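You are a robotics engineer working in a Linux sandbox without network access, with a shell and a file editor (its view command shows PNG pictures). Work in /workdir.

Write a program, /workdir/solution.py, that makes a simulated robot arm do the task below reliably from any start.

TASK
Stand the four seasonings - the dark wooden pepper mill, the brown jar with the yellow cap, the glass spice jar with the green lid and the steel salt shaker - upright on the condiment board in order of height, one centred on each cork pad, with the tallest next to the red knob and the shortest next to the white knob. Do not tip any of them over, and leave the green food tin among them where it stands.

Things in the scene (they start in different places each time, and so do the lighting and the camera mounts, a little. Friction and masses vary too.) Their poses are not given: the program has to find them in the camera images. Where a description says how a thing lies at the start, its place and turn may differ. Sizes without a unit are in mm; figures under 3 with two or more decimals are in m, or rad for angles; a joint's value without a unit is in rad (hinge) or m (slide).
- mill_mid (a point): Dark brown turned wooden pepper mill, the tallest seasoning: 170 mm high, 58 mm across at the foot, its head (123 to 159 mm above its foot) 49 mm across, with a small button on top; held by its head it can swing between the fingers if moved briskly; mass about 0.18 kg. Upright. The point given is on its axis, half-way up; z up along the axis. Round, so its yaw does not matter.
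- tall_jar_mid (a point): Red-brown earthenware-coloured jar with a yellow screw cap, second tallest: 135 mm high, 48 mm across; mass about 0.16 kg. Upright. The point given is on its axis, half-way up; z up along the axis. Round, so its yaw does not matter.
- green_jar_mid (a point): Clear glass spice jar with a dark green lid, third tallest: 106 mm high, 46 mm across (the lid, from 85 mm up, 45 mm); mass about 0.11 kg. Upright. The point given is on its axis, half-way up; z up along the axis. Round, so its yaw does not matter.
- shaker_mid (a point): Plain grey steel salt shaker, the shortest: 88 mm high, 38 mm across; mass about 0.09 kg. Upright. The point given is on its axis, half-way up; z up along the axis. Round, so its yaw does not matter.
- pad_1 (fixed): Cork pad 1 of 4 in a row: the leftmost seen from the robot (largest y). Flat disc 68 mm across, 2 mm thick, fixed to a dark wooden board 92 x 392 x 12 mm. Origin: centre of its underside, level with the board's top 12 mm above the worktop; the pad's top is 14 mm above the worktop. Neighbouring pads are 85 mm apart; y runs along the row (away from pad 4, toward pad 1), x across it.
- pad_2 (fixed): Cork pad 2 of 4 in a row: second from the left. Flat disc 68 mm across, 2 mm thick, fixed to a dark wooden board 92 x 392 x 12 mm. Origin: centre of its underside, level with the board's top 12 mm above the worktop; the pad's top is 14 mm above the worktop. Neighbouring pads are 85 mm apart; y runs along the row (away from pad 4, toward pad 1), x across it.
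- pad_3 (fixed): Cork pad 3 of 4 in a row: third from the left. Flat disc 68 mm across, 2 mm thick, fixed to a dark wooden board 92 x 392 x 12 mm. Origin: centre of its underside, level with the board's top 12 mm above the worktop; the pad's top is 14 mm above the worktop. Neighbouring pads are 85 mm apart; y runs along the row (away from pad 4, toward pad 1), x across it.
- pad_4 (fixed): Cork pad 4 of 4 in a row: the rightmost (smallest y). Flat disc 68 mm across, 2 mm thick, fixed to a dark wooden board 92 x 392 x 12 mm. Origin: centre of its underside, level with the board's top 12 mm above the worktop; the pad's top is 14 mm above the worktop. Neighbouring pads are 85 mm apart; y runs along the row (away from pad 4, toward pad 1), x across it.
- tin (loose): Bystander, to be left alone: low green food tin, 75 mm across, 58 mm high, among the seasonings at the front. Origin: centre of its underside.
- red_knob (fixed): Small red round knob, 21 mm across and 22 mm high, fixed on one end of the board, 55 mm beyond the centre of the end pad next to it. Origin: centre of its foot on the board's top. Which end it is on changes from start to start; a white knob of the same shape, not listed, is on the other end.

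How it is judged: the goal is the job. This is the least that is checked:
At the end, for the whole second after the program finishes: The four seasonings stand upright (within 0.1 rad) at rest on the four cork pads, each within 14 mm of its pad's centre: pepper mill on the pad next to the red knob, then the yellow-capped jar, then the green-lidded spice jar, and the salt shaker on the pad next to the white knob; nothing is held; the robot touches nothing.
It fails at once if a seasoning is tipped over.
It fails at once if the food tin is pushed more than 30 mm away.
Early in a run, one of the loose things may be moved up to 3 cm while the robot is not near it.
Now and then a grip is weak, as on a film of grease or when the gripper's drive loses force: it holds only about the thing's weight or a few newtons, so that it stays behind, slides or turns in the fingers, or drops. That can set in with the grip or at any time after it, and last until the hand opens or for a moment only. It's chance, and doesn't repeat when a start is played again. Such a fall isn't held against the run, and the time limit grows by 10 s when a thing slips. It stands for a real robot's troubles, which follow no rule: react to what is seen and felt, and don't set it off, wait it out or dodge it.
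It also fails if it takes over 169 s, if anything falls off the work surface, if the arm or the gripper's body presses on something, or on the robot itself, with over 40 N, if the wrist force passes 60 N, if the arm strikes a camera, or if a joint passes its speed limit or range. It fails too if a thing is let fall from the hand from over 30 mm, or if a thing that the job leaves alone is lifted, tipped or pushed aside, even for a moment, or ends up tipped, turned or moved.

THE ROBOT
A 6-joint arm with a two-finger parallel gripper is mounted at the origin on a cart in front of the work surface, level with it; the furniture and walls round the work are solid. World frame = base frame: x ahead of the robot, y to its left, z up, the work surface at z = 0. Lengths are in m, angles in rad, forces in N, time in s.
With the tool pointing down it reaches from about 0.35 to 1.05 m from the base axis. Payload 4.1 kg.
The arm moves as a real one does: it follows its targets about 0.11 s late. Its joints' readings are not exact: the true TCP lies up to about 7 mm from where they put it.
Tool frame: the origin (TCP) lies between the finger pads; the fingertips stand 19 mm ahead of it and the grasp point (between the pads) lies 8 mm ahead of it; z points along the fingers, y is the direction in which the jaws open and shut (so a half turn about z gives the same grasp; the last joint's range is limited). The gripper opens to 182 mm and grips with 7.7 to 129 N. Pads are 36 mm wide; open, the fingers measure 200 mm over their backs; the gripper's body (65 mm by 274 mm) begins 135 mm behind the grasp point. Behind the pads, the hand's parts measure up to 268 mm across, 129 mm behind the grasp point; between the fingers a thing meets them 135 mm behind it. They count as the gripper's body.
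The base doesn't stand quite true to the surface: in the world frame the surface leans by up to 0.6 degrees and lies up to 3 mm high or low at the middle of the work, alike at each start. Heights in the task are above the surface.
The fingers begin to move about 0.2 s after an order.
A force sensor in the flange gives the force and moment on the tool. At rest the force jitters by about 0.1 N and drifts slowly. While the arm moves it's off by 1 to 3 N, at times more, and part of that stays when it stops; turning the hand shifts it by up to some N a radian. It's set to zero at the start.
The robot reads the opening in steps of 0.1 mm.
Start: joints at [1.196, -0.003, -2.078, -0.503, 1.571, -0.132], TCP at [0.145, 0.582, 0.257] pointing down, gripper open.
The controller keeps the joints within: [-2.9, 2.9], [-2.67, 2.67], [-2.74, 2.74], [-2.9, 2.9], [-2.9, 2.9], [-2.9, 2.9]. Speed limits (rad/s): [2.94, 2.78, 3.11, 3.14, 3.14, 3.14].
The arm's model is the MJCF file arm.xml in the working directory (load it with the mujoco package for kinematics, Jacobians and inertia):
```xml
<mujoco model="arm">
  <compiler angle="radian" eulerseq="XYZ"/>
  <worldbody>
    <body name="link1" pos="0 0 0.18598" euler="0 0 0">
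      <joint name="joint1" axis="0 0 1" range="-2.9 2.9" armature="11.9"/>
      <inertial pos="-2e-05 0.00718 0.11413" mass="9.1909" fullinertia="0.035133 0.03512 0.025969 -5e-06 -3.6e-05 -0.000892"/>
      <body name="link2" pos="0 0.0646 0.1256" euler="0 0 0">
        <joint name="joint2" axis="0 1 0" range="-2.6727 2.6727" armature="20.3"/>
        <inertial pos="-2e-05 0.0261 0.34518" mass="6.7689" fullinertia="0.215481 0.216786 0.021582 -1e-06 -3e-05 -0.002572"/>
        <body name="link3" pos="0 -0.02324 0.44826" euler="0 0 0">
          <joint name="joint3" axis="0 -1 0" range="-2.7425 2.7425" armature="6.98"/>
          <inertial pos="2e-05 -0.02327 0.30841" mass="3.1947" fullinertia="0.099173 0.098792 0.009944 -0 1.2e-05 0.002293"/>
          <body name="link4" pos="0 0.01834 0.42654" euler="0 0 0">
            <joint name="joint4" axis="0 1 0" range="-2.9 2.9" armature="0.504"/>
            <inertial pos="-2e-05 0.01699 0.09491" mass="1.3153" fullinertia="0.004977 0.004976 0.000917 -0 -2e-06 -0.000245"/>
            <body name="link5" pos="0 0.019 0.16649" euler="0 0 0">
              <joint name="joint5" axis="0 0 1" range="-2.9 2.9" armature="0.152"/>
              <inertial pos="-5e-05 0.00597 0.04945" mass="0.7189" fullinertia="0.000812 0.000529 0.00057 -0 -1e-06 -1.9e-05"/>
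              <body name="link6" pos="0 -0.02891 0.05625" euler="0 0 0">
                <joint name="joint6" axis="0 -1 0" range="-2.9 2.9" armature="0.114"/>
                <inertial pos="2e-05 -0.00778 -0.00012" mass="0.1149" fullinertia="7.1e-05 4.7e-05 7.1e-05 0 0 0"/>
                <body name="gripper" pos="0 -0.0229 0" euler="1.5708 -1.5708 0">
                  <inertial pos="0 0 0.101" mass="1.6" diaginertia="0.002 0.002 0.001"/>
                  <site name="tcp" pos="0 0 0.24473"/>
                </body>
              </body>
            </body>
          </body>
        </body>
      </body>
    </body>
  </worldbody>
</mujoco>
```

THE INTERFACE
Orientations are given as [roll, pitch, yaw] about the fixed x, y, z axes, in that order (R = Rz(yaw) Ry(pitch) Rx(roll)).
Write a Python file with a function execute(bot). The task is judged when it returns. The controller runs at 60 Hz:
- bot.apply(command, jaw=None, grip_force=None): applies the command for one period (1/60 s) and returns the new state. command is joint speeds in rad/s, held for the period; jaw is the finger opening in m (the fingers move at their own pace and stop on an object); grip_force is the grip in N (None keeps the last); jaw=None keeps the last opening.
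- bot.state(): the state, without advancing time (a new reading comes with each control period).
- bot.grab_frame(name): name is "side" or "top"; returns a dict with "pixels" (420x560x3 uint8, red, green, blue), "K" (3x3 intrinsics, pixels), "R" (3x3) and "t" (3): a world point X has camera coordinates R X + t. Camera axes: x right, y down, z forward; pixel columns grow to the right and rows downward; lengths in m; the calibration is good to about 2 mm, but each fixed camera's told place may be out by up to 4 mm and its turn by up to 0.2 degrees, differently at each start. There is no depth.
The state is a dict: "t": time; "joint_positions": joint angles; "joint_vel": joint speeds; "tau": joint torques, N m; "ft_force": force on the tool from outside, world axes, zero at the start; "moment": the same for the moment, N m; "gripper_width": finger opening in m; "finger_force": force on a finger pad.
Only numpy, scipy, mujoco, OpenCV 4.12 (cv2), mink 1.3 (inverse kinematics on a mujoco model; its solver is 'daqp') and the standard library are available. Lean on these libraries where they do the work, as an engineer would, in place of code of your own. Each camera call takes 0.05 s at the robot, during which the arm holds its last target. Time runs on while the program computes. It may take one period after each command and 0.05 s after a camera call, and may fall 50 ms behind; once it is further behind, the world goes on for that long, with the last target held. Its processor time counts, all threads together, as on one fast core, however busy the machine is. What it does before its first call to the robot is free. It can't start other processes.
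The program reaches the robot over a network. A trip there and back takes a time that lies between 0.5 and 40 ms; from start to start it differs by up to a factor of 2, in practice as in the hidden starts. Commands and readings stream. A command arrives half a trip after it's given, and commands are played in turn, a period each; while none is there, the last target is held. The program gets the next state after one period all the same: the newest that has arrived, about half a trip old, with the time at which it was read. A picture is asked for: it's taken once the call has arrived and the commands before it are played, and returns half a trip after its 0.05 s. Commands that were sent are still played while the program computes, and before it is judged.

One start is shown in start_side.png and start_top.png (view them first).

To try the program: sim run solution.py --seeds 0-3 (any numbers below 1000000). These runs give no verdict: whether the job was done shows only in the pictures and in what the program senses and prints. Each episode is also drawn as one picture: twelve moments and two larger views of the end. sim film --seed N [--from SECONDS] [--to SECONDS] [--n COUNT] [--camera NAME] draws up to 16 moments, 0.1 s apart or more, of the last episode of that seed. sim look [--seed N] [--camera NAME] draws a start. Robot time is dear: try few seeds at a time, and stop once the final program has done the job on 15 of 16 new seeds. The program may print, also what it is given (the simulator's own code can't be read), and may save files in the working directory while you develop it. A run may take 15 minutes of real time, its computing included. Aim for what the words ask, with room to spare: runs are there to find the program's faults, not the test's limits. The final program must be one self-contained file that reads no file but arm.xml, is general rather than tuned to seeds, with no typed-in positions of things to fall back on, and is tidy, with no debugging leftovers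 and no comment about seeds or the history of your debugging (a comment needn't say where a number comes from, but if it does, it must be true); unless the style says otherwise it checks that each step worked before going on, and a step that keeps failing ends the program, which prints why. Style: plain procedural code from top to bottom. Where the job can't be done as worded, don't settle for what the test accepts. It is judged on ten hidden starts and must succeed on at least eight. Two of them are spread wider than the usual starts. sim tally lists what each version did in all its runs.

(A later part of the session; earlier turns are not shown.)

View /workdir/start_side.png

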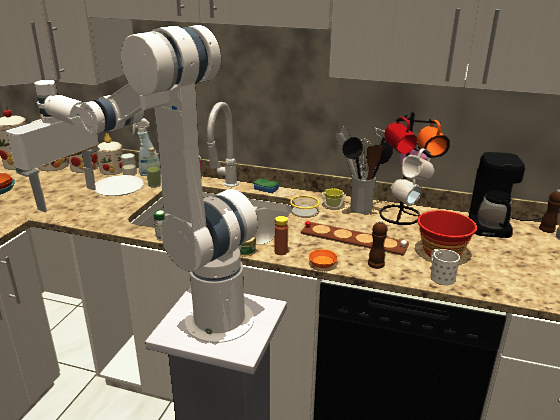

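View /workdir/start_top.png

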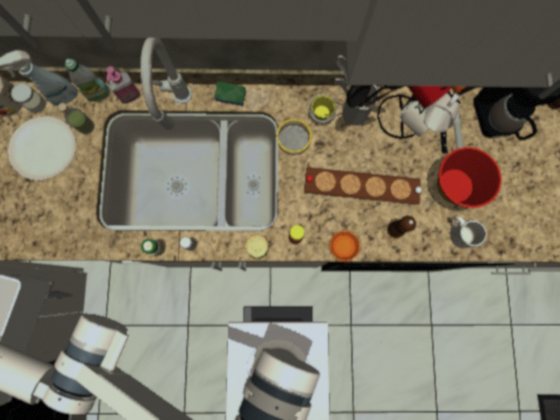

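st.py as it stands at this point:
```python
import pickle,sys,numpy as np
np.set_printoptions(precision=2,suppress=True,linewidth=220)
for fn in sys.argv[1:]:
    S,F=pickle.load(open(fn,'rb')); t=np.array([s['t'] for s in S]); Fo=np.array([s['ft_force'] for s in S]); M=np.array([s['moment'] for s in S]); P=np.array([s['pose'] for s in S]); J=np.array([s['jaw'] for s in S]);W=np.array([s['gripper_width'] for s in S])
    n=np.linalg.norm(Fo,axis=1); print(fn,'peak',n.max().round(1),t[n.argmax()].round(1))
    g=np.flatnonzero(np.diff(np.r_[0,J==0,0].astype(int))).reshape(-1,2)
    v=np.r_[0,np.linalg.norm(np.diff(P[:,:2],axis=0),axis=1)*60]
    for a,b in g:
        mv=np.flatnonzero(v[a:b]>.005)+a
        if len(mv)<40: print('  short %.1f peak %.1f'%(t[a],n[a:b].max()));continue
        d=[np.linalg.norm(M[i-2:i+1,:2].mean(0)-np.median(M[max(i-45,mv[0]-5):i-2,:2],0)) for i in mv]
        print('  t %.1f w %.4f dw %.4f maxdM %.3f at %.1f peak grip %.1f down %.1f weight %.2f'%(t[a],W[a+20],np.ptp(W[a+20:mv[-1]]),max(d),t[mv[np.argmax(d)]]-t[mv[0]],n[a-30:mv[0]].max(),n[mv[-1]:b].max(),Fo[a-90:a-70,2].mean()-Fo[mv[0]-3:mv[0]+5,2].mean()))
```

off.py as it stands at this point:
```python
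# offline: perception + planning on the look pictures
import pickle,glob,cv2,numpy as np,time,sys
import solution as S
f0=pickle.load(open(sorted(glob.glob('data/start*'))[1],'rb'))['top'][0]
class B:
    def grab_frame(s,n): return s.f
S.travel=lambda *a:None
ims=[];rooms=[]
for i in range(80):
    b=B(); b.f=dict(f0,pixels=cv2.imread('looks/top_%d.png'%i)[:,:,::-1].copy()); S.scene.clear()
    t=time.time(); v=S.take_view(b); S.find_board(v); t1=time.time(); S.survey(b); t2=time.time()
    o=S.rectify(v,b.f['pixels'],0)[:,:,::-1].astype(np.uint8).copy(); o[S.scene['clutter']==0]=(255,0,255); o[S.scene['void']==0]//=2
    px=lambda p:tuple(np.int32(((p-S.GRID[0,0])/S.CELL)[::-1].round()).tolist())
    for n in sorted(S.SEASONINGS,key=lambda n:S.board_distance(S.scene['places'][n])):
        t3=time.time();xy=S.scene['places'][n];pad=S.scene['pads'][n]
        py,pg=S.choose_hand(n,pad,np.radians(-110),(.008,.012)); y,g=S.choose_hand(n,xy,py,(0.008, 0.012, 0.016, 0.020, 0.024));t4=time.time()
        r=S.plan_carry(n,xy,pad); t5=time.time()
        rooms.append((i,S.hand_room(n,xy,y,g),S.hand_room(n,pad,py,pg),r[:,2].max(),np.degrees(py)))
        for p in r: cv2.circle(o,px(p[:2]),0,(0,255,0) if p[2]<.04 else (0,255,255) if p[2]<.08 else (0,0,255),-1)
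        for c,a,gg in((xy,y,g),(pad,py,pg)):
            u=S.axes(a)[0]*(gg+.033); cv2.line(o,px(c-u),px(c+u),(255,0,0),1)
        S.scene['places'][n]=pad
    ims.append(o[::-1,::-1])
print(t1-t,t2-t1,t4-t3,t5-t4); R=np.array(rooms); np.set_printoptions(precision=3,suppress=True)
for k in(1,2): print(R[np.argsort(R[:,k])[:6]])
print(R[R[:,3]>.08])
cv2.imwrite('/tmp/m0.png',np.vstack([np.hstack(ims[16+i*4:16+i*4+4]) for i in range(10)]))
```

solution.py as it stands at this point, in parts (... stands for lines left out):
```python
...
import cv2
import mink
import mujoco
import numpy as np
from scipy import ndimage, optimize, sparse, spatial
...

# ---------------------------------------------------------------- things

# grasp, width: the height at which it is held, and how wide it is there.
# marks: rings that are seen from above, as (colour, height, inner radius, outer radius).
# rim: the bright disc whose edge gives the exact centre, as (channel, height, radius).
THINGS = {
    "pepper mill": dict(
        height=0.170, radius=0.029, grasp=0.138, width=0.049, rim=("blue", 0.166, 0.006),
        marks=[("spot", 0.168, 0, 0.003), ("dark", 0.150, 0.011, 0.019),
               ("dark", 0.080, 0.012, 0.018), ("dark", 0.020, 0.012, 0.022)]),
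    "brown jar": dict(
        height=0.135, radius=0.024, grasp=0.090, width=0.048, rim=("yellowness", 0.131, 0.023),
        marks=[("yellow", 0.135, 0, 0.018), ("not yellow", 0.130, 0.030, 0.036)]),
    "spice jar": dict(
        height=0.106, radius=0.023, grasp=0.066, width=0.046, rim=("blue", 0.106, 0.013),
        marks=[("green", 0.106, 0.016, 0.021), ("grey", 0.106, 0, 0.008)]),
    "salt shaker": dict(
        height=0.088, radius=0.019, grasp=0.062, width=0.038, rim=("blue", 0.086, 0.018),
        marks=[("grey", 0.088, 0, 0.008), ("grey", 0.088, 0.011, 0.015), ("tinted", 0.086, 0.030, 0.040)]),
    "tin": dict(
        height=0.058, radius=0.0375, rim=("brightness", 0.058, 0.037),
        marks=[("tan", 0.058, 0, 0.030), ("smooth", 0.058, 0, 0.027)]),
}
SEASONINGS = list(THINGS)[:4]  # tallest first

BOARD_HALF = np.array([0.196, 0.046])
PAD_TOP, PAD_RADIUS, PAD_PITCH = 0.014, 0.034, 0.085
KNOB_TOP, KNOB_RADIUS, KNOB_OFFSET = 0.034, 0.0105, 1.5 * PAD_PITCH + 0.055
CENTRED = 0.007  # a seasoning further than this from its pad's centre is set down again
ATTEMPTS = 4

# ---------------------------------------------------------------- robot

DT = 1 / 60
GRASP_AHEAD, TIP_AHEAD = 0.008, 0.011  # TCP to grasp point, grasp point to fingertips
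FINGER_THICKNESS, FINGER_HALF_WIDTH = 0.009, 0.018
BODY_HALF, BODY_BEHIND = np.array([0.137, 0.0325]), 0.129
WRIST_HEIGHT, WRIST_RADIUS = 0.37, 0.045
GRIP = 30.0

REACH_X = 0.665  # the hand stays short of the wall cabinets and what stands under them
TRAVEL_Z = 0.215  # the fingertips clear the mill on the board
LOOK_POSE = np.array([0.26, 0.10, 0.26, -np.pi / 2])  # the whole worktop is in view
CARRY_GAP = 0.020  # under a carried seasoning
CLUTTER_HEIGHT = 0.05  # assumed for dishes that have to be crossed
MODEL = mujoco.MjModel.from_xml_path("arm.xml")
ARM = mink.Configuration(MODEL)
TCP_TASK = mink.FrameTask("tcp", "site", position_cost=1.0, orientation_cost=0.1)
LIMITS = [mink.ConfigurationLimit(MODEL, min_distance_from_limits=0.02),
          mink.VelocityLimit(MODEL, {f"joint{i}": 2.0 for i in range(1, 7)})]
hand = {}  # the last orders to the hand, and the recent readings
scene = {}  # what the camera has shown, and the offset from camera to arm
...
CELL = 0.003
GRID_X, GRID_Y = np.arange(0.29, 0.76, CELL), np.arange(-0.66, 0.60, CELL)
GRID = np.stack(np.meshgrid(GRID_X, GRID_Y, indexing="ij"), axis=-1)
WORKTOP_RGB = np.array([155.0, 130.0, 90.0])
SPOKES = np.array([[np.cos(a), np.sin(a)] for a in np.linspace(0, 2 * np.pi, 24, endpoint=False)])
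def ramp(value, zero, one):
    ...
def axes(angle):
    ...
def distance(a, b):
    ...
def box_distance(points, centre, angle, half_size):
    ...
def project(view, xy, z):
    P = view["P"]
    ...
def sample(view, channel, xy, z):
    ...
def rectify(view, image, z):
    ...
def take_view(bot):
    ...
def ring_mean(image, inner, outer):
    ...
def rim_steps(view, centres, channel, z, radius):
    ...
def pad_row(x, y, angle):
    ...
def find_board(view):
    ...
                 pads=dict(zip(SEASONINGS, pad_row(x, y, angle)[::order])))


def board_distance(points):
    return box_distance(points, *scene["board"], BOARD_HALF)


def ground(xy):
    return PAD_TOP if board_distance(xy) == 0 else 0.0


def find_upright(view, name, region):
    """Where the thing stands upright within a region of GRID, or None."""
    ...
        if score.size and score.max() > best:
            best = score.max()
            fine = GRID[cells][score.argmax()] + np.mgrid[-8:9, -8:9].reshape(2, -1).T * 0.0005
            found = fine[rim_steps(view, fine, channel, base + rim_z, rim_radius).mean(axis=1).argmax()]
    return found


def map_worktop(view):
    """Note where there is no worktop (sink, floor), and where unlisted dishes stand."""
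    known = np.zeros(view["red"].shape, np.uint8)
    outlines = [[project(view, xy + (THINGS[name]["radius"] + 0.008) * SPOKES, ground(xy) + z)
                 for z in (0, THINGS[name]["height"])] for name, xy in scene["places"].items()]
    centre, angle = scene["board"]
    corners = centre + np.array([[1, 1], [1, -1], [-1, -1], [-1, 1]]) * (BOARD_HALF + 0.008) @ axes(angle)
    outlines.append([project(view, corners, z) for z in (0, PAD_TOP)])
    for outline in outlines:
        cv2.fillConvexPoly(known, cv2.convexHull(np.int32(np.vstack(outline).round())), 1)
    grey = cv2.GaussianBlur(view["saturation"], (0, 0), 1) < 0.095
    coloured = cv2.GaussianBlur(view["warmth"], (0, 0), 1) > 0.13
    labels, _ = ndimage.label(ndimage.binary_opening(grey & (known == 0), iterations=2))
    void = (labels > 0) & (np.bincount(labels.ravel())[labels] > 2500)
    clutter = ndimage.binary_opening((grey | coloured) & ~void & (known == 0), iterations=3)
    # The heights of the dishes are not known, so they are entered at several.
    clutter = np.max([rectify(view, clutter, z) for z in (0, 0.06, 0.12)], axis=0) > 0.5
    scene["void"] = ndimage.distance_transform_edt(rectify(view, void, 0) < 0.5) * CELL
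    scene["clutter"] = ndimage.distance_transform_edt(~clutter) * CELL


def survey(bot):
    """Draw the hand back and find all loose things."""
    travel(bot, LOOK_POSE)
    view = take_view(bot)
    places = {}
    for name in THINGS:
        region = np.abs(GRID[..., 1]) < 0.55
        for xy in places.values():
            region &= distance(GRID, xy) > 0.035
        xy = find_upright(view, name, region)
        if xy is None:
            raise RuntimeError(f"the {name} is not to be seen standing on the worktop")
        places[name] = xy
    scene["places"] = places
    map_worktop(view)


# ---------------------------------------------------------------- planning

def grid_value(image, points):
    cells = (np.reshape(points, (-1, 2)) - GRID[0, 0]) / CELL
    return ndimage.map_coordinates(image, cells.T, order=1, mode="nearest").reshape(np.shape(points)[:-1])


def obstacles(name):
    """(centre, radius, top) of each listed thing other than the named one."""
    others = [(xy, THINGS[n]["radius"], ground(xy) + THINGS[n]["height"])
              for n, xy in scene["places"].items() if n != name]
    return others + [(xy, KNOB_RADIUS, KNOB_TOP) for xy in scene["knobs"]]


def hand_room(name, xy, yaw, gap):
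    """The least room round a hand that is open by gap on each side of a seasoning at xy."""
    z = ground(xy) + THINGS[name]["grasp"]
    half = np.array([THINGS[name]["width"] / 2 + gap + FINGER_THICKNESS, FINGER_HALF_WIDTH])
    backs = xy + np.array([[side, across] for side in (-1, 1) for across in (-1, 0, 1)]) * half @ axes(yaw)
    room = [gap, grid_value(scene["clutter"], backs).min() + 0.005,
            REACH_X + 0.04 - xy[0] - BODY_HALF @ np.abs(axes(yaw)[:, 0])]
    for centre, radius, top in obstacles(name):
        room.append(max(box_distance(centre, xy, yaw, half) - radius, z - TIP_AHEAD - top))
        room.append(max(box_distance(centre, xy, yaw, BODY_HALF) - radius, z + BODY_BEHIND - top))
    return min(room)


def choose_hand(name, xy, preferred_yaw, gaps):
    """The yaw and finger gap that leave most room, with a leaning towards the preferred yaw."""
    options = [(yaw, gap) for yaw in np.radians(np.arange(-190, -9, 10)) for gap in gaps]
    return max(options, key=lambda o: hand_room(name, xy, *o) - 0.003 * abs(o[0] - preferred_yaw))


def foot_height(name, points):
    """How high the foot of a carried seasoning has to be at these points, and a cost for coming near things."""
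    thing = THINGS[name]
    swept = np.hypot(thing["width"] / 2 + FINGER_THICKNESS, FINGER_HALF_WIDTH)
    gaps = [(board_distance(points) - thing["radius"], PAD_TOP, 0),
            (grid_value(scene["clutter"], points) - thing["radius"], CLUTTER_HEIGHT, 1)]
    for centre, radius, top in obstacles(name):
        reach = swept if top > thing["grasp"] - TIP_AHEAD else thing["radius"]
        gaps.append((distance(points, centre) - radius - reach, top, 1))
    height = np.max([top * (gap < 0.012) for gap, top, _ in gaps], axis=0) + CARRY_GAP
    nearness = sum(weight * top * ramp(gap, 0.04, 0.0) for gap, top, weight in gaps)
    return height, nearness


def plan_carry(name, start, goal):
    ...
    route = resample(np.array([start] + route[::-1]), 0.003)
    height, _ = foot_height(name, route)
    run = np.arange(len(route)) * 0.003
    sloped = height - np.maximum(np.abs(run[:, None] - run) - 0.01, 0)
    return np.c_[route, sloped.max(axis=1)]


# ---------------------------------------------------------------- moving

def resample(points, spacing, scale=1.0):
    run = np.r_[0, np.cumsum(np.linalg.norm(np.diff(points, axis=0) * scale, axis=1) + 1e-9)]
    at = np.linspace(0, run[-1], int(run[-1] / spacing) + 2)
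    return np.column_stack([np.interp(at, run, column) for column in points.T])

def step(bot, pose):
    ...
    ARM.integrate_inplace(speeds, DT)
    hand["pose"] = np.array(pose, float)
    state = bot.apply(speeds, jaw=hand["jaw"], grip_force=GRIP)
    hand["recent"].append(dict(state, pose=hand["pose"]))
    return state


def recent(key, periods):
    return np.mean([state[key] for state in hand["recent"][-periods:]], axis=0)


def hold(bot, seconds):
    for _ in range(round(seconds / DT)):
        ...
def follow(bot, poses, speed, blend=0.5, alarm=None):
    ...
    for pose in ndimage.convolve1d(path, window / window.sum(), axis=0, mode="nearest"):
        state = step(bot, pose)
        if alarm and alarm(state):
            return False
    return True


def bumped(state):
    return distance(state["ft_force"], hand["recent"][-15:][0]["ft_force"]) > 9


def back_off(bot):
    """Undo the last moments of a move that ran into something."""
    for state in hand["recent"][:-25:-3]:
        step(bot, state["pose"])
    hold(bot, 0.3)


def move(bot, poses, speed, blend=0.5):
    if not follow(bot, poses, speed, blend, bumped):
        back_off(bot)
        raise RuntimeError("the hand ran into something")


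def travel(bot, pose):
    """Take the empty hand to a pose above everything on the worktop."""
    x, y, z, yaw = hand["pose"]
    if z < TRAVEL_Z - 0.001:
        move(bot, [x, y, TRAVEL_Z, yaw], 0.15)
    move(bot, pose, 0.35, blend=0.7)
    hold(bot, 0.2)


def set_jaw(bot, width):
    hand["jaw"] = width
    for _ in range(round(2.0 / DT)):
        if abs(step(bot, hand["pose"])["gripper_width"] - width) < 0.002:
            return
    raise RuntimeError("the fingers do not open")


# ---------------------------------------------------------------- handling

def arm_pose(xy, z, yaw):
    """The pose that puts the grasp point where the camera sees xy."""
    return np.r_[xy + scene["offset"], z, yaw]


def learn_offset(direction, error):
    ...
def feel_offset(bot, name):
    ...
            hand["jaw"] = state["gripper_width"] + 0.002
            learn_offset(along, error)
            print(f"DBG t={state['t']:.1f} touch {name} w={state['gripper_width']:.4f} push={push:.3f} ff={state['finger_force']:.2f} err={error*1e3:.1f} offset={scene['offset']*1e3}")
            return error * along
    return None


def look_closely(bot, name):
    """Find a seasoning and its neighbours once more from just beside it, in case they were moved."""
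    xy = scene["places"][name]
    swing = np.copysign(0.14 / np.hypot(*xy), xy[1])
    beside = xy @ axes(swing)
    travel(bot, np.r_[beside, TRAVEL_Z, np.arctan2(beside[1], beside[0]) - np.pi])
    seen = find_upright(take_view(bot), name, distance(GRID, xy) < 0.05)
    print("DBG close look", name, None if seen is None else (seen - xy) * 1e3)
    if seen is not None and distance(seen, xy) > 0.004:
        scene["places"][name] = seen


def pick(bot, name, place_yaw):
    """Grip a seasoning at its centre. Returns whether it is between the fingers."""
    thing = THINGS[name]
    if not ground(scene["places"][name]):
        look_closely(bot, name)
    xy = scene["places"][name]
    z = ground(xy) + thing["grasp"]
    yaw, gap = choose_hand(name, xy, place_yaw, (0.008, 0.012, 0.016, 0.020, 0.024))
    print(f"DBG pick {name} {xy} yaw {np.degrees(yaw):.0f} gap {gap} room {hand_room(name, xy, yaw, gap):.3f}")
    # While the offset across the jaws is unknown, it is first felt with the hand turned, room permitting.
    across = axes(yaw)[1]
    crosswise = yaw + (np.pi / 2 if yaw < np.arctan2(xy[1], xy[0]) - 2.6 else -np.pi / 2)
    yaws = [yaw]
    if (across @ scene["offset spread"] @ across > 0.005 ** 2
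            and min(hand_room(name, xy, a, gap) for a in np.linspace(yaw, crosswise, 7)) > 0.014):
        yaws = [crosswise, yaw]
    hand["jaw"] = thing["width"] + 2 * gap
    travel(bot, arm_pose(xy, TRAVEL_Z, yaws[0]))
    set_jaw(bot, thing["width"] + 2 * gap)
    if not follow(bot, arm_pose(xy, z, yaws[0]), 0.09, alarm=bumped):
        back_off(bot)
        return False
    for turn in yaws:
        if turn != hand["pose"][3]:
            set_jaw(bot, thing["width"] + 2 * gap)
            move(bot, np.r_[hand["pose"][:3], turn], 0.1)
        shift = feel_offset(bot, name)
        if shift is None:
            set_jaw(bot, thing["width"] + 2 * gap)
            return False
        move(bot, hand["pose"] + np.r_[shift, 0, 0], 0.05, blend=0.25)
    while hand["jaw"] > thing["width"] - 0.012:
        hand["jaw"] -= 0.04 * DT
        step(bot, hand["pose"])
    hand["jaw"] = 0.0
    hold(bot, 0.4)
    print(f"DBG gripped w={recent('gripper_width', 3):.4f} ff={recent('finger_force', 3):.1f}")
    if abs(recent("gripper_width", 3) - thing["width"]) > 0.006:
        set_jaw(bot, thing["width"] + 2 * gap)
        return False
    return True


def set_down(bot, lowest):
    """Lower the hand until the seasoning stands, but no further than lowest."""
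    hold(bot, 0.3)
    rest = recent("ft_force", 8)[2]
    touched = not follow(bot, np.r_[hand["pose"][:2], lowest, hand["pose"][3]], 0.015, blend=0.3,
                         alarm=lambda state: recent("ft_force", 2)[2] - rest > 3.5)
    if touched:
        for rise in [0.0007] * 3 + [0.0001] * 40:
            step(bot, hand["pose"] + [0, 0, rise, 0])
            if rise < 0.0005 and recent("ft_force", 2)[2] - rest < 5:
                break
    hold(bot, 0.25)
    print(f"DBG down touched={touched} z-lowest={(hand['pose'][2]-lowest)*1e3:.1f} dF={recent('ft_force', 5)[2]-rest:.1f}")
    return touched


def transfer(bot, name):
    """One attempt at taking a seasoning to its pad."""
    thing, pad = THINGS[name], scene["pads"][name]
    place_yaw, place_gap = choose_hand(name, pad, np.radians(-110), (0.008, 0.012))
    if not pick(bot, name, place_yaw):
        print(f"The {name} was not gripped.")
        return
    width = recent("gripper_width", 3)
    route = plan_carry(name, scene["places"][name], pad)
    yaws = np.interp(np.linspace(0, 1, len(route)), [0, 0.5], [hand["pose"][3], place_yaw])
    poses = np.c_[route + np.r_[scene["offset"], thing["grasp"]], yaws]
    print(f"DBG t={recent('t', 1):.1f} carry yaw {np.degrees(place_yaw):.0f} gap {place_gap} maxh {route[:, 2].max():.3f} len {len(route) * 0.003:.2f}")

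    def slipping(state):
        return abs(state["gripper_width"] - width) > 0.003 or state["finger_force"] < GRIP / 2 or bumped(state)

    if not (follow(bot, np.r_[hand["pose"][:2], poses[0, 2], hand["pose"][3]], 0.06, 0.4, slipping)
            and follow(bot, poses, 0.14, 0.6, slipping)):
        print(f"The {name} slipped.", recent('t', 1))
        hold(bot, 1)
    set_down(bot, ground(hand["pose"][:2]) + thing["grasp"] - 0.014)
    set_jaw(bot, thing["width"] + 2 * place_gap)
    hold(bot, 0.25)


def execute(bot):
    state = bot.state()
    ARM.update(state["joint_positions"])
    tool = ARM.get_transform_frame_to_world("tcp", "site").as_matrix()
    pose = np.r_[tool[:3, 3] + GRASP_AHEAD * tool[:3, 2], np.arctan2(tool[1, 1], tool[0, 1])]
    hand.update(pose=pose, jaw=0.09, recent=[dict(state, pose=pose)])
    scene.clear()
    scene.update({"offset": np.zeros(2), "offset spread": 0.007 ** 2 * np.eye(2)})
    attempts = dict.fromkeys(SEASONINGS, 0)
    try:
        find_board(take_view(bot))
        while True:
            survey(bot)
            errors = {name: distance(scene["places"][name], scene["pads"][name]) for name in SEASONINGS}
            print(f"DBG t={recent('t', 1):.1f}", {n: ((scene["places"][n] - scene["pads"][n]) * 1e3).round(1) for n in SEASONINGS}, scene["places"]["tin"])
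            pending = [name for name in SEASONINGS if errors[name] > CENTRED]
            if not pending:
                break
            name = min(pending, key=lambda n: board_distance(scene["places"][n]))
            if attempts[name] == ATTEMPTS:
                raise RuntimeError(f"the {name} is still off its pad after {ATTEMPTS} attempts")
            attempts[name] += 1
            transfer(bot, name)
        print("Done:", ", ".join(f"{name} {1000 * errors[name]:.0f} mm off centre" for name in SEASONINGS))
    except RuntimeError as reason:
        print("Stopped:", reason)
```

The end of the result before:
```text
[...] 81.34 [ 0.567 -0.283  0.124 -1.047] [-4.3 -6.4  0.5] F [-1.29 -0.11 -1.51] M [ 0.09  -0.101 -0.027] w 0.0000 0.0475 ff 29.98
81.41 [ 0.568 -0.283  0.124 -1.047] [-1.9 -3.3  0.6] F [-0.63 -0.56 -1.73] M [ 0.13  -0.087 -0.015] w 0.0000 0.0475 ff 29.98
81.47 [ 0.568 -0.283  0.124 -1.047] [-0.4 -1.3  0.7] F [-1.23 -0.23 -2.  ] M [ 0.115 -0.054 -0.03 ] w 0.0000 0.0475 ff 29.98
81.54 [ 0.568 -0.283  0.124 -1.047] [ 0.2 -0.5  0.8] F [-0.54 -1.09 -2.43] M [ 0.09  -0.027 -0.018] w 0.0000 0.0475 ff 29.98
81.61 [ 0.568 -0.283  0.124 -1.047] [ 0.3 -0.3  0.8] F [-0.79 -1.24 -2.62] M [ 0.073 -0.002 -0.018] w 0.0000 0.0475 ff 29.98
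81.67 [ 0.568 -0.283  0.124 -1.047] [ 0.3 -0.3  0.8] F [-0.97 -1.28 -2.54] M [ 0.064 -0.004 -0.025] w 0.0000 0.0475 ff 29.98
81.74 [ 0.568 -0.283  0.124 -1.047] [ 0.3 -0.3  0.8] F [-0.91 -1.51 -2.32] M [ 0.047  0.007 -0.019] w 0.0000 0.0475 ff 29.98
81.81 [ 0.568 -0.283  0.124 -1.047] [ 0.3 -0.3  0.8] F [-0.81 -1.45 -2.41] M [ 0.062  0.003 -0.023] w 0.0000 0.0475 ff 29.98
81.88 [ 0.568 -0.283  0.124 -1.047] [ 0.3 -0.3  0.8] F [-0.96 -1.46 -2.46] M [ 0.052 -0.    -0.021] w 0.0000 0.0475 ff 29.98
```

```bash
cd /workdir; python - <<'E'
s=open('solution.py').read()
def rep(a,b):
    global s
    assert a in s, a
    s=s.replace(a,b)
def between(a,b,new):
    global s
    i=s.index(a); j=s.index(b,i) if b else len(s); s=s[:i]+new+s[j:]
rep('''CENTRED = 0.007  # a seasoning further than this from its pad's centre is set down again
ATTEMPTS = 4
''','''
# A seasoning is set down again if it is more than OFF_PAD from its pad's centre,
# or more than OFF_CENTRE while there is time, which is until LATE.
OFF_PAD, OFF_CENTRE, LATE = 0.011, 0.007, 140.0
EARLY = 45.0  # until then, things may be moved while the hand is on its way
ATTEMPTS = 4
''')
rep('GRIP = 30.0','GRIP = 25.0')
rep('''    "pepper mill": dict(
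        height''','''    "pepper mill": dict(
        weight=1.8, height''')
rep('height=0.135, radius','weight=1.6, height=0.135, radius');rep('height=0.106, radius','weight=1.1, height=0.106, radius');rep('height=0.088, radius','weight=0.9, height=0.088, radius')
between('def ground(xy):','def map_worktop','''def levels(points):
    """What a seasoning may stand on, as (height, whether it is under each of the points)."""
    on_board = board_distance(points) == 0
    on_tin = distance(points, scene["places"]["tin"]) < THINGS["tin"]["radius"]
    return [(0.0, ~on_board & ~on_tin), (PAD_TOP, on_board), (THINGS["tin"]["height"], on_tin)]


def ground(name, xy):
    return 0.0 if name == "tin" else max(z for z, under in levels(xy) if under)


def find_upright(view, name, region, least_score=1.0):
    """Where the thing stands upright within a region of GRID, or None."""
    channel, rim_z, rim_radius = THINGS[name]["rim"]
    white_knob = project(view, scene["knobs"][1], KNOB_TOP - 0.006)
    best, found = least_score, None
    for base, cells in [(0.0, board_distance(GRID) > 0)] if name == "tin" else levels(GRID):
        cells = cells & region
        if not cells.any():
            continue
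        fit = np.prod([ring_mean(rectify(view, view[colour], base + z), inner, outer)
                       for colour, z, inner, outer in THINGS[name]["marks"]], axis=0)
        cells &= fit > 0.15
        steps = rim_steps(view, GRID[cells], channel, base + rim_z, rim_radius)
        score = fit[cells] * np.sort(steps, axis=1)[:, :2 * len(SPOKES) // 3].mean(axis=1)
        # The white knob looks much like the shaker or the mill's button.
        score[distance(project(view, GRID[cells], base + rim_z), white_knob) < 3] *= 0.4
        if score.size and score.max() > best:
            best = score.max()
            fine = GRID[cells][score.argmax()] + np.mgrid[-8:9, -8:9].reshape(2, -1).T * 0.0005
            found = fine[rim_steps(view, fine, channel, base + rim_z, rim_radius).mean(axis=1).argmax()]
    return found


''')
rep('ground(xy) + z)','ground(name, xy) + z)')
rep('ground(xy) + THINGS[n]["height"]','ground(n, xy) + THINGS[n]["height"]')
rep('z = ground(xy) + THINGS[name]["grasp"]','z = ground(name, xy) + THINGS[name]["grasp"]')
between('def survey(bot):','# ---------------------------------------------------------------- planning','''def find_all(view):
    """Note the places of the tin and the seasonings, with the whole worktop in view."""
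    places = scene["places"]
    region = np.abs(GRID[..., 1]) < 0.55
    tin = find_upright(view, "tin", distance(GRID, places["tin"]) < 0.045 if "tin" in places else region)
    if tin is not None:
        places["tin"] = tin
    elif "tin" not in places:
        raise RuntimeError("the tin is not to be seen")
    for name in SEASONINGS:
        xy = find_upright(view, name, region)
        if xy is None:
            raise RuntimeError(f"the {name} is not to be seen standing on the worktop")
        places[name] = xy
        region &= distance(GRID, xy) > 0.035


def find_moved(view, names):
    """Update the places of things that have clearly moved. The arm may hide some of them."""
    for name in names:
        last = scene["places"][name]
        xy = find_upright(view, name, distance(GRID, last) < 0.045, least_score=1.8)
        if xy is not None and distance(xy, last) > 0.004:
            print("DBG moved", name, (xy - last) * 1e3)
            scene["places"][name] = xy


''')
between('def foot_height','# ---------------------------------------------------------------- moving','''def side_gaps(name, points):
    """(gap, top) between a seasoning held at these points and each thing that it must not touch."""
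    thing = THINGS[name]
    fingers = np.hypot(thing["width"] / 2 + FINGER_THICKNESS, FINGER_HALF_WIDTH)
    gaps = [(grid_value(scene["clutter"], points) - thing["radius"], CLUTTER_HEIGHT)]
    for centre, radius, top in obstacles(name):
        reach = fingers if top > thing["grasp"] - TIP_AHEAD else thing["radius"]
        gaps.append((distance(points, centre) - radius - reach, top))
    return gaps


def foot_height(name, points, ends):
    """How high a carried seasoning's foot has to be at these points of a route between two ends."""
    tops = [PAD_TOP * (board_distance(points) < THINGS[name]["radius"] + 0.012)]
    for (gap, top), (gap_at_ends, _) in zip(side_gaps(name, points), side_gaps(name, ends)):
        tops.append(top * (gap < np.clip(gap_at_ends.min() - 0.003, 0.002, 0.012)))
    return np.max(tops, axis=0) + CARRY_GAP


def plan_carry(name, start, goal):
    """A low route (x, y, foot height) that goes round things and keeps worktop underneath."""
    ends = np.array([start, goal])
    route = [goal]
    if distance(start, goal) > 0.025:
        nodes = GRID[::2, ::2].reshape(-1, 2)
        cost = (1 + 60 * (foot_height(name, nodes, ends) - CARRY_GAP)
                + 60 * sum(top * ramp(gap, 0.04, 0) for gap, top in side_gaps(name, nodes))
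                + 30 * ramp(grid_value(scene["void"], nodes), 0.045, 0)
                + 100 * (nodes[:, 0] > ends[:, 0].max() + 0.02))
        a, b = spatial.KDTree(nodes).query_pairs(4.6 * CELL, output_type="ndarray").T
        graph = sparse.csr_matrix((distance(nodes[a], nodes[b]) * (cost[a] + cost[b]), (a, b)), (len(nodes),) * 2)
        first, node = distance(nodes, start).argmin(), distance(nodes, goal).argmin()
        _, previous = sparse.csgraph.dijkstra(graph, directed=False, indices=first, return_predecessors=True)
        while previous[node] != first:
            node = previous[node]
            route.append(nodes[node])
    route = resample(np.array([start] + route[::-1]), CELL)
    run = np.arange(len(route)) * CELL
    sloped = foot_height(name, route, ends) - np.maximum(np.abs(run[:, None] - run) - 0.01, 0)
    return np.c_[route, sloped.max(axis=1)]


def can_stand(name, points):
    """Whether a seasoning that is let go at each of these points has firm, free ground under it."""
    free = np.min([gap for gap, _ in side_gaps(name, points)], axis=0) > 0.002
    on_worktop = (board_distance(points) > THINGS[name]["radius"] + 0.005) & (grid_value(scene["void"], points) > 0.025)
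    on_board = box_distance(points, *scene["board"], BOARD_HALF - 0.02) == 0
    on_tin = distance(points, scene["places"]["tin"]) < 0.02
    return free & (on_worktop | on_board) | on_tin


# ---------------------------------------------------------------- camera-to-arm offset
# The arm's position of a point differs from the camera's by an affine field, estimated by a Kalman filter.

def offset_terms(xy):
    return np.kron(np.eye(2), np.r_[1, xy - scene["board"][0]])


def to_arm(xy):
    return xy + offset_terms(xy) @ scene["offset"]


def offset_doubt(xy, direction):
    terms = direction @ offset_terms(xy)
    return np.sqrt(terms @ scene["offset covariance"] @ terms)


def learn_offset(xy, arm_xy, direction):
    """Use the finding that, along this direction, what the camera sees at xy is at arm_xy for the arm."""
    terms, covariance = direction @ offset_terms(xy), scene["offset covariance"]
    variance = offset_doubt(xy, direction) ** 2 + 0.0015 ** 2
    surprise = direction @ (arm_xy - to_arm(xy))
    print(f"DBG learn at {xy} dir {direction.round(2)} value {direction @ (arm_xy - xy) * 1e3:.1f} surprise {surprise * 1e3:.1f} sd {variance ** .5 * 1e3:.1f}")
    if surprise ** 2 < 16 * variance:
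        gain = covariance @ terms / variance
        scene["offset"] = scene["offset"] + gain * surprise
        scene["offset covariance"] = covariance - np.outer(gain, terms @ covariance)


''')
between('def recent(key','def hold','''def recent(key, periods, skip=0):
    """The median of the last readings."""
    return np.median([state[key] for state in hand["recent"][-periods - skip:][:periods]], axis=0)


''')
between('def bumped','def travel','''def bumped(state):
    return distance(state["ft_force"], hand["recent"][-12:][0]["ft_force"]) > 12


def back_off(bot, seconds):
    """Quickly undo the last moments of a move, which the lagging arm has yet to finish."""
    for state in hand["recent"][:-round(seconds / DT):-2]:
        step(bot, state["pose"])
    hold(bot, 0.2)


def move(bot, poses, speed, blend=0.5):
    if not follow(bot, poses, speed, blend, bumped):
        back_off(bot, 0.4)
        raise RuntimeError("the hand ran into something")


def at_height(z):
    return np.r_[hand["pose"][:2], z, hand["pose"][3]]


''')
between('def travel','def set_jaw','''def travel(bot, pose):
    """Take the empty hand to a pose, above everything on the worktop."""
    if hand["pose"][2] < TRAVEL_Z - 0.001:
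        move(bot, at_height(TRAVEL_Z), 0.15, blend=0.4)
    move(bot, pose, 0.4, blend=0.7)
    hold(bot, 0.15)


''')
between('def arm_pose',None,'''def look_closely(bot, name):
    """Look once more from just beside a seasoning, on the side where the hand does not hide it."""
    xy = scene["places"][name]
    beside = xy @ axes(np.copysign(0.14 / np.hypot(*xy), xy[1]))
    travel(bot, np.r_[beside, TRAVEL_Z, np.arctan2(beside[1], beside[0]) - np.pi])
    find_moved(take_view(bot), THINGS)


def probing_yaw(name, xy, yaw, gap):
    """A yaw well away from the gripping one, from which the open hand can turn to it, or None."""
    azimuth = np.arctan2(xy[1], xy[0])
    for turn in np.radians([-80, 80, -60, 60, -45, 45]):
        wrist = azimuth - (yaw + turn) - np.pi / 2
        if abs(wrist) < 2.6 and min(hand_room(name, xy, a, gap) for a in np.linspace(yaw, yaw + turn, 9)) > 0.012:
            return yaw + turn
    return None


def centre_by_touch(bot, name):
    """Close the fingers slowly until one touches, then centre the hand. Returns whether one touched."""
    xy, width = scene["places"][name], THINGS[name]["width"]
    along, across = axes(hand["pose"][3])
    hold(bot, 0.3)
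    rest, touched_at = recent("moment", 8), None
    while hand["jaw"] > width - 0.014:
        hand["jaw"] -= 0.03 * DT
        state = step(bot, hand["pose"])
        if state["finger_force"] < 0.03:
            touched_at = None
            continue
        touched_at = touched_at or state["gripper_width"]
        push = (rest - state["moment"])[:2] @ across
        if abs(push) > 0.04 or state["finger_force"] > 1.5:
            hand["jaw"] = touched_at + 0.002
            felt = hand["pose"][:2] + np.sign(push) * max(touched_at - width, 0) / 2 * along
            learn_offset(xy, felt, along)
            centre = felt + ((to_arm(xy) - felt) @ across) * across
            follow(bot, np.r_[centre, hand["pose"][2:]], 0.05, blend=0.25)
            return True
    return False


def reach_round(bot, name, place_yaw):
    """Bring the open fingers down round a seasoning and centre them on it. Returns whether it is there."""
    if recent("t", 1) < EARLY and board_distance(scene["places"][name]) > 0:
        look_closely(bot, name)
    xy = scene["places"][name]
    yaw, gap = choose_hand(name, xy, place_yaw, (0.008, 0.012, 0.016, 0.020))
    # While the offset across the jaws is in doubt, it is first felt with the hand turned.
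    probe = probing_yaw(name, xy, yaw, gap) if offset_doubt(xy, axes(yaw)[1]) > 0.0035 else None
    print(f"DBG t={recent('t', 1):.1f} pick {name} {xy} yaw {np.degrees(yaw):.0f} gap {gap} room {hand_room(name, xy, yaw, gap):.3f} probe {probe} doubt {offset_doubt(xy, axes(yaw)[1]):.4f}")
    hand["jaw"] = opening = THINGS[name]["width"] + 2 * gap
    travel(bot, np.r_[to_arm(xy), TRAVEL_Z, yaw if probe is None else probe])
    set_jaw(bot, opening)
    if not follow(bot, at_height(ground(name, xy) + THINGS[name]["grasp"]), 0.09, alarm=bumped):
        back_off(bot, 0.4)
        return False
    if probe is not None:
        centre_by_touch(bot, name)
        set_jaw(bot, opening)
        move(bot, np.r_[hand["pose"][:3], yaw], 0.1)
    find_moved(take_view(bot), [other for other in THINGS if other != name])
    found = centre_by_touch(bot, name)
    if not found:
        set_jaw(bot, opening)
    return found


def grip(bot, name):
    """Close on the seasoning, afresh if the grip is weak. Returns whether it is firmly held."""
    width = THINGS[name]["width"]
    for _ in range(3):
        while hand["jaw"] > width - 0.012:
            hand["jaw"] -= 0.05 * DT
            step(bot, hand["pose"])
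        hand["jaw"] = 0.0
        hold(bot, 0.35)
        print(f"DBG gripped w={recent('gripper_width', 3):.4f} ff={recent('finger_force', 3):.1f}")
        if abs(recent("gripper_width", 3) - width) < 0.005 and recent("finger_force", 3) > 0.7 * GRIP:
            return True
        set_jaw(bot, width + 0.014)
    return False


def lift(bot, name, z, empty_force, losing_grip):
    """Raise the seasoning and weigh it. Returns whether it came along.

    It is weighed after a short way back down, on which one that stayed behind pushes instead of pulling.
    """
    if not follow(bot, [at_height(z + 0.009), at_height(z)], 0.05, 0.25, losing_grip):
        return False
    hold(bot, 0.35)
    weight = empty_force - recent("ft_force", 10)[2]
    print(f"DBG weight {weight:.2f} of {THINGS[name]['weight']}")
    return weight > 0.2 * THINGS[name]["weight"]


def dragging():
    return distance(recent("moment", 15)[:2], recent("moment", 40, skip=15)[:2]) > 0.2


def set_down(bot, name, xy):
    """Lower the hand until the seasoning stands, and take the pressure off it."""
    hold(bot, 0.25)
    rest = recent("ft_force", 8)[2]
    level = ground(name, xy) + THINGS[name]["grasp"]

    def pressing(_):
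        return recent("ft_force", 2)[2] - rest > 3.5

    if not (follow(bot, at_height(min(level + CARRY_GAP, hand["pose"][2])), 0.025, 0.3, pressing)
            if hand["pose"][2] > level + CARRY_GAP + 0.005 else True) \\
            or not follow(bot, at_height(level - 0.013), 0.013, 0.25, pressing):
        for _ in range(3):
            step(bot, hand["pose"] + [0, 0, 0.0006, 0])
        for _ in range(40):
            if not pressing(step(bot, hand["pose"] + [0, 0, 0.0001, 0])):
                break
    hold(bot, 0.15)
    print(f"DBG down z={(hand['pose'][2] - level) * 1e3:.1f} dF={recent('ft_force', 5)[2] - rest:.1f}")


def release(bot, name, gap):
    set_jaw(bot, THINGS[name]["width"] + 2 * gap)
    hold(bot, 0.2)


def rescue(bot, name, route, poses):
    """After a slip, stand the seasoning on the nearest safe spot of its route, if it is still held."""
    def dropped(state):
        return state["gripper_width"] < THINGS[name]["width"] / 2

    here = distance(poses[:, :2], hand["pose"][:2]).argmin()
    safe = np.r_[0, np.flatnonzero(can_stand(name, route[:, :2])), len(route) - 1]
    spot = safe[np.abs(safe - here).argmin()]
    if spot != here and not dropped(hand["recent"][-1]):
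        follow(bot, poses[np.linspace(here, spot, abs(spot - here) + 1).round().astype(int)], 0.08, 0.3, dropped)
    if not dropped(hand["recent"][-1]):
        set_down(bot, name, route[spot, :2])
    release(bot, name, 0.010)


def transfer(bot, name):
    """One attempt at taking a seasoning to its pad. Returns whether it was set down there."""
    pad = scene["pads"][name]
    place_yaw, place_gap = choose_hand(name, pad, np.radians(-110), (0.008, 0.012))
    if not reach_round(bot, name, place_yaw):
        print(f"The {name} was not where it had been seen.")
        return False
    empty_force = recent("ft_force", 8, skip=40)[2]
    route = plan_carry(name, scene["places"][name], pad)
    turned = ramp(np.linspace(0, 1, len(route)), 0, 0.5)
    poses = np.c_[[to_arm(xy) for xy in route[:, :2]], route[:, 2] + THINGS[name]["grasp"],
                  hand["pose"][3] + turned * (place_yaw - hand["pose"][3])]
    if not grip(bot, name):
        print(f"The {name} could not be gripped firmly.")
        return False
    held_width = recent("gripper_width", 3)
    print(f"DBG t={recent('t', 1):.1f} carry yaw {np.degrees(place_yaw):.0f} gap {place_gap} maxh {route[:, 2].max():.3f} len {len(route) * 0.003:.2f}")

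    def losing_grip(state):
        return abs(state["gripper_width"] - held_width) > 0.002 or state["finger_force"] < 0.6 * GRIP

    if not (lift(bot, name, poses[0, 2], empty_force, losing_grip)
            and follow(bot, poses, 0.13, 0.6, lambda state: losing_grip(state) or dragging() or bumped(state))):
        print(f"The {name} slipped.", recent("t", 1), recent("gripper_width", 1), recent("finger_force", 1), dragging())
        back_off(bot, 0.1)
        rescue(bot, name, route, poses)
        return False
    set_down(bot, name, pad)
    release(bot, name, place_gap)
    return True


def survey(bot):
    """Draw the hand back, find everything, and return how far each seasoning is from its pad's centre."""
    travel(bot, LOOK_POSE)
    view = take_view(bot)
    find_all(view)
    map_worktop(view)
    print(f"DBG t={recent('t', 1):.1f}", {n: ((scene["places"][n] - scene["pads"][n]) * 1e3).round(1).tolist() for n in SEASONINGS}, scene["places"]["tin"])
    return {name: distance(scene["places"][name], scene["pads"][name]) for name in SEASONINGS}


def arrange(bot):
    find_board(take_view(bot))
    attempts = dict.fromkeys(SEASONINGS, 0)
    errors = survey(bot)
    while True:
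        pending = [name for name in SEASONINGS if errors[name] > OFF_PAD]
        if not pending and recent("t", 1) < LATE:
            pending = [name for name in SEASONINGS if errors[name] > OFF_CENTRE and attempts[name] < ATTEMPTS]
        if not pending:
            return errors
        # Nearest first, so that none of those left stands in the way.
        name = min(pending, key=lambda n: board_distance(scene["places"][n]))
        if attempts[name] == ATTEMPTS:
            raise RuntimeError(f"the {name} is still off its pad after {ATTEMPTS} attempts")
        attempts[name] += 1
        placed = transfer(bot, name)
        let_go = hand["pose"]
        errors = survey(bot)
        if placed:
            learn_offset(scene["places"][name], let_go[:2], axes(let_go[3])[0])


def execute(bot):
    state = bot.state()
    ARM.update(state["joint_positions"])
    tool = ARM.get_transform_frame_to_world("tcp", "site").as_matrix()
    pose = np.r_[tool[:3, 3] + GRASP_AHEAD * tool[:3, 2], np.arctan2(tool[1, 1], tool[0, 1])]
    hand.update(pose=pose, jaw=0.09, recent=[dict(state, pose=pose)])
    scene.clear()
    scene.update({"places": {}, "offset": np.zeros(6), "offset covariance": np.diag([0.006, 0.012, 0.012] * 2) ** 2})
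    try:
        errors = arrange(bot)
        print("Done. Off centre:", ", ".join(f"{name} {1000 * error:.0f} mm" for name, error in errors.items()))
    except RuntimeError as reason:
        print("Stopped:", reason)
''')
# simpler set-down; the empty force is noted where the hand rests
rep('''    if not (follow(bot, at_height(min(level + CARRY_GAP, hand["pose"][2])), 0.025, 0.3, pressing)
            if hand["pose"][2] > level + CARRY_GAP + 0.005 else True) \\
            or not follow(bot, at_height(level - 0.013), 0.013, 0.25, pressing):
''','''    if not follow(bot, at_height(level - 0.013), 0.014, 0.25, pressing):
''')
rep('''    rest, touched_at = recent("moment", 8), None
''','''    hand["empty force"] = recent("ft_force", 8)[2]
    rest, touched_at = recent("moment", 8), None
''')
rep('''    empty_force = recent("ft_force", 8, skip=40)[2]
''','');rep('z, empty_force, losing','z, losing');rep('weight = empty_force -','weight = hand["empty force"] -');rep('poses[0, 2], empty_force, losing','poses[0, 2], losing')
open('solution.py','w').write(s)
t=open('st.py').read()
t=t.replace("np.linalg.norm(M[i-2:i+1,:2].mean(0)-np.median(M[max(i-45,mv[0]-5):i-2,:2],0))","np.linalg.norm(np.median(M[i-14:i+1,:2],0)-np.median(M[i-54:i-14,:2],0))")
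t=t.replace("    g=np.flat","    free=np.convolve(J==0,np.ones(60),'same')==0; print('  bump measure free',np.linalg.norm(Fo[11:]-Fo[:-11],axis=1)[free[11:]].max().round(1))\n    g=np.flat")
open('st.py','w').write(t)
E
sed -i 's/S.scene.clear()/S.scene.clear(); S.scene["places"]={}/; s/S.survey(b)/S.find_all(v); S.map_worktop(v)/' off.py; python off.py; python st.py data/run_7_* data/run_8_* data/run_9_* data/run_10_* | grep -v short
```

```text
0.10969114303588867 0.24328327178955078 0.02214503288269043 0.02593994140625
[[  60.       0.019    0.012    0.034 -110.   ]
 [  64.       0.023    0.012    0.034 -130.   ]
 [  48.       0.023    0.012    0.034 -110.   ]
 [  29.       0.023    0.012    0.07  -110.   ]
 [  60.       0.023    0.012    0.034 -110.   ]
 [  17.       0.024    0.012    0.034 -110.   ]]
[[  69.       0.024    0.01     0.078 -120.   ]
 [  31.       0.024    0.01     0.078 -120.   ]
 [  57.       0.024    0.011    0.078 -110.   ]
 [  11.       0.024    0.011    0.078 -110.   ]
 [  77.       0.024    0.011    0.034 -100.   ]
 [  10.       0.024    0.011    0.034 -110.   ]]
[]
data/run_7_2415.pkl peak 15.9 90.9
  bump measure free 4.4
  t 16.7 w 0.0474 dw 0.0000 maxdM 0.129 at 2.0 peak grip 5.4 down 10.7 weight 2.35
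  t 38.6 w 0.0474 dw 0.0001 maxdM 0.098 at 0.3 peak grip 4.0 down 3.6 weight 1.52
  t 57.8 w 0.0374 dw 0.0000 maxdM 0.094 at 5.3 peak grip 4.9 down 15.5 weight 1.09
  t 81.8 w 0.0453 dw 0.0000 maxdM 0.127 at 0.4 peak grip 4.6 down 15.9 weight 2.07
data/run_8_2416.pkl peak 17.1 127.3
  bump measure free 5.5
  t 17.8 w 0.0475 dw 0.0000 maxdM 0.128 at 1.9 peak grip 7.2 down 12.5 weight 1.96
  t 39.0 w 0.0440 dw 0.0000 maxdM 0.114 at 2.8 peak grip 6.3 down 16.3 weight 1.05
  t 76.9 w 0.0475 dw 0.0000 maxdM 0.150 at 0.4 peak grip 6.9 down 13.5 weight 1.88
  t 116.5 w 0.0374 dw 0.0000 maxdM 0.128 at 0.4 peak grip 6.1 down 17.1 weight 1.84
data/run_9_2414.pkl peak 29.0 41.0
  bump measure free 4.3
  t 18.5 w 0.0372 dw 0.0000 maxdM 0.112 at 1.3 peak grip 5.6 down 15.9 weight 1.62
  t 55.0 w 0.0477 dw 0.0000 maxdM 0.124 at 2.1 peak grip 6.5 down 10.6 weight 3.07
  t 74.5 w 0.0475 dw 0.0000 maxdM 0.148 at 5.5 peak grip 4.4 down 16.7 weight 2.43
  t 115.7 w 0.0440 dw 0.0000 maxdM 0.128 at 7.0 peak grip 4.5 down 19.4 weight 1.45
  t 139.9 w 0.0452 dw 0.0000 maxdM 0.026 at 0.7 peak grip 8.6 down 17.6 weight 1.79
data/run_10_2419.pkl peak 30.6 60.0
  bump measure free 4.6
  t 17.4 w 0.0470 dw 0.0000 maxdM 0.155 at 2.0 peak grip 6.1 down 14.1 weight 3.13
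  t 38.7 w 0.0374 dw 0.0000 maxdM 0.103 at 1.8 peak grip 7.7 down 19.9 weight 0.90
  t 72.6 w 0.0475 dw 0.0000 maxdM 0.117 at 4.4 peak grip 10.3 down 15.6 weight 1.58
  t 142.1 w 0.0440 dw 0.0000 maxdM 0.143 at 0.4 peak grip 7.1 down 19.8 weight 1.51
```

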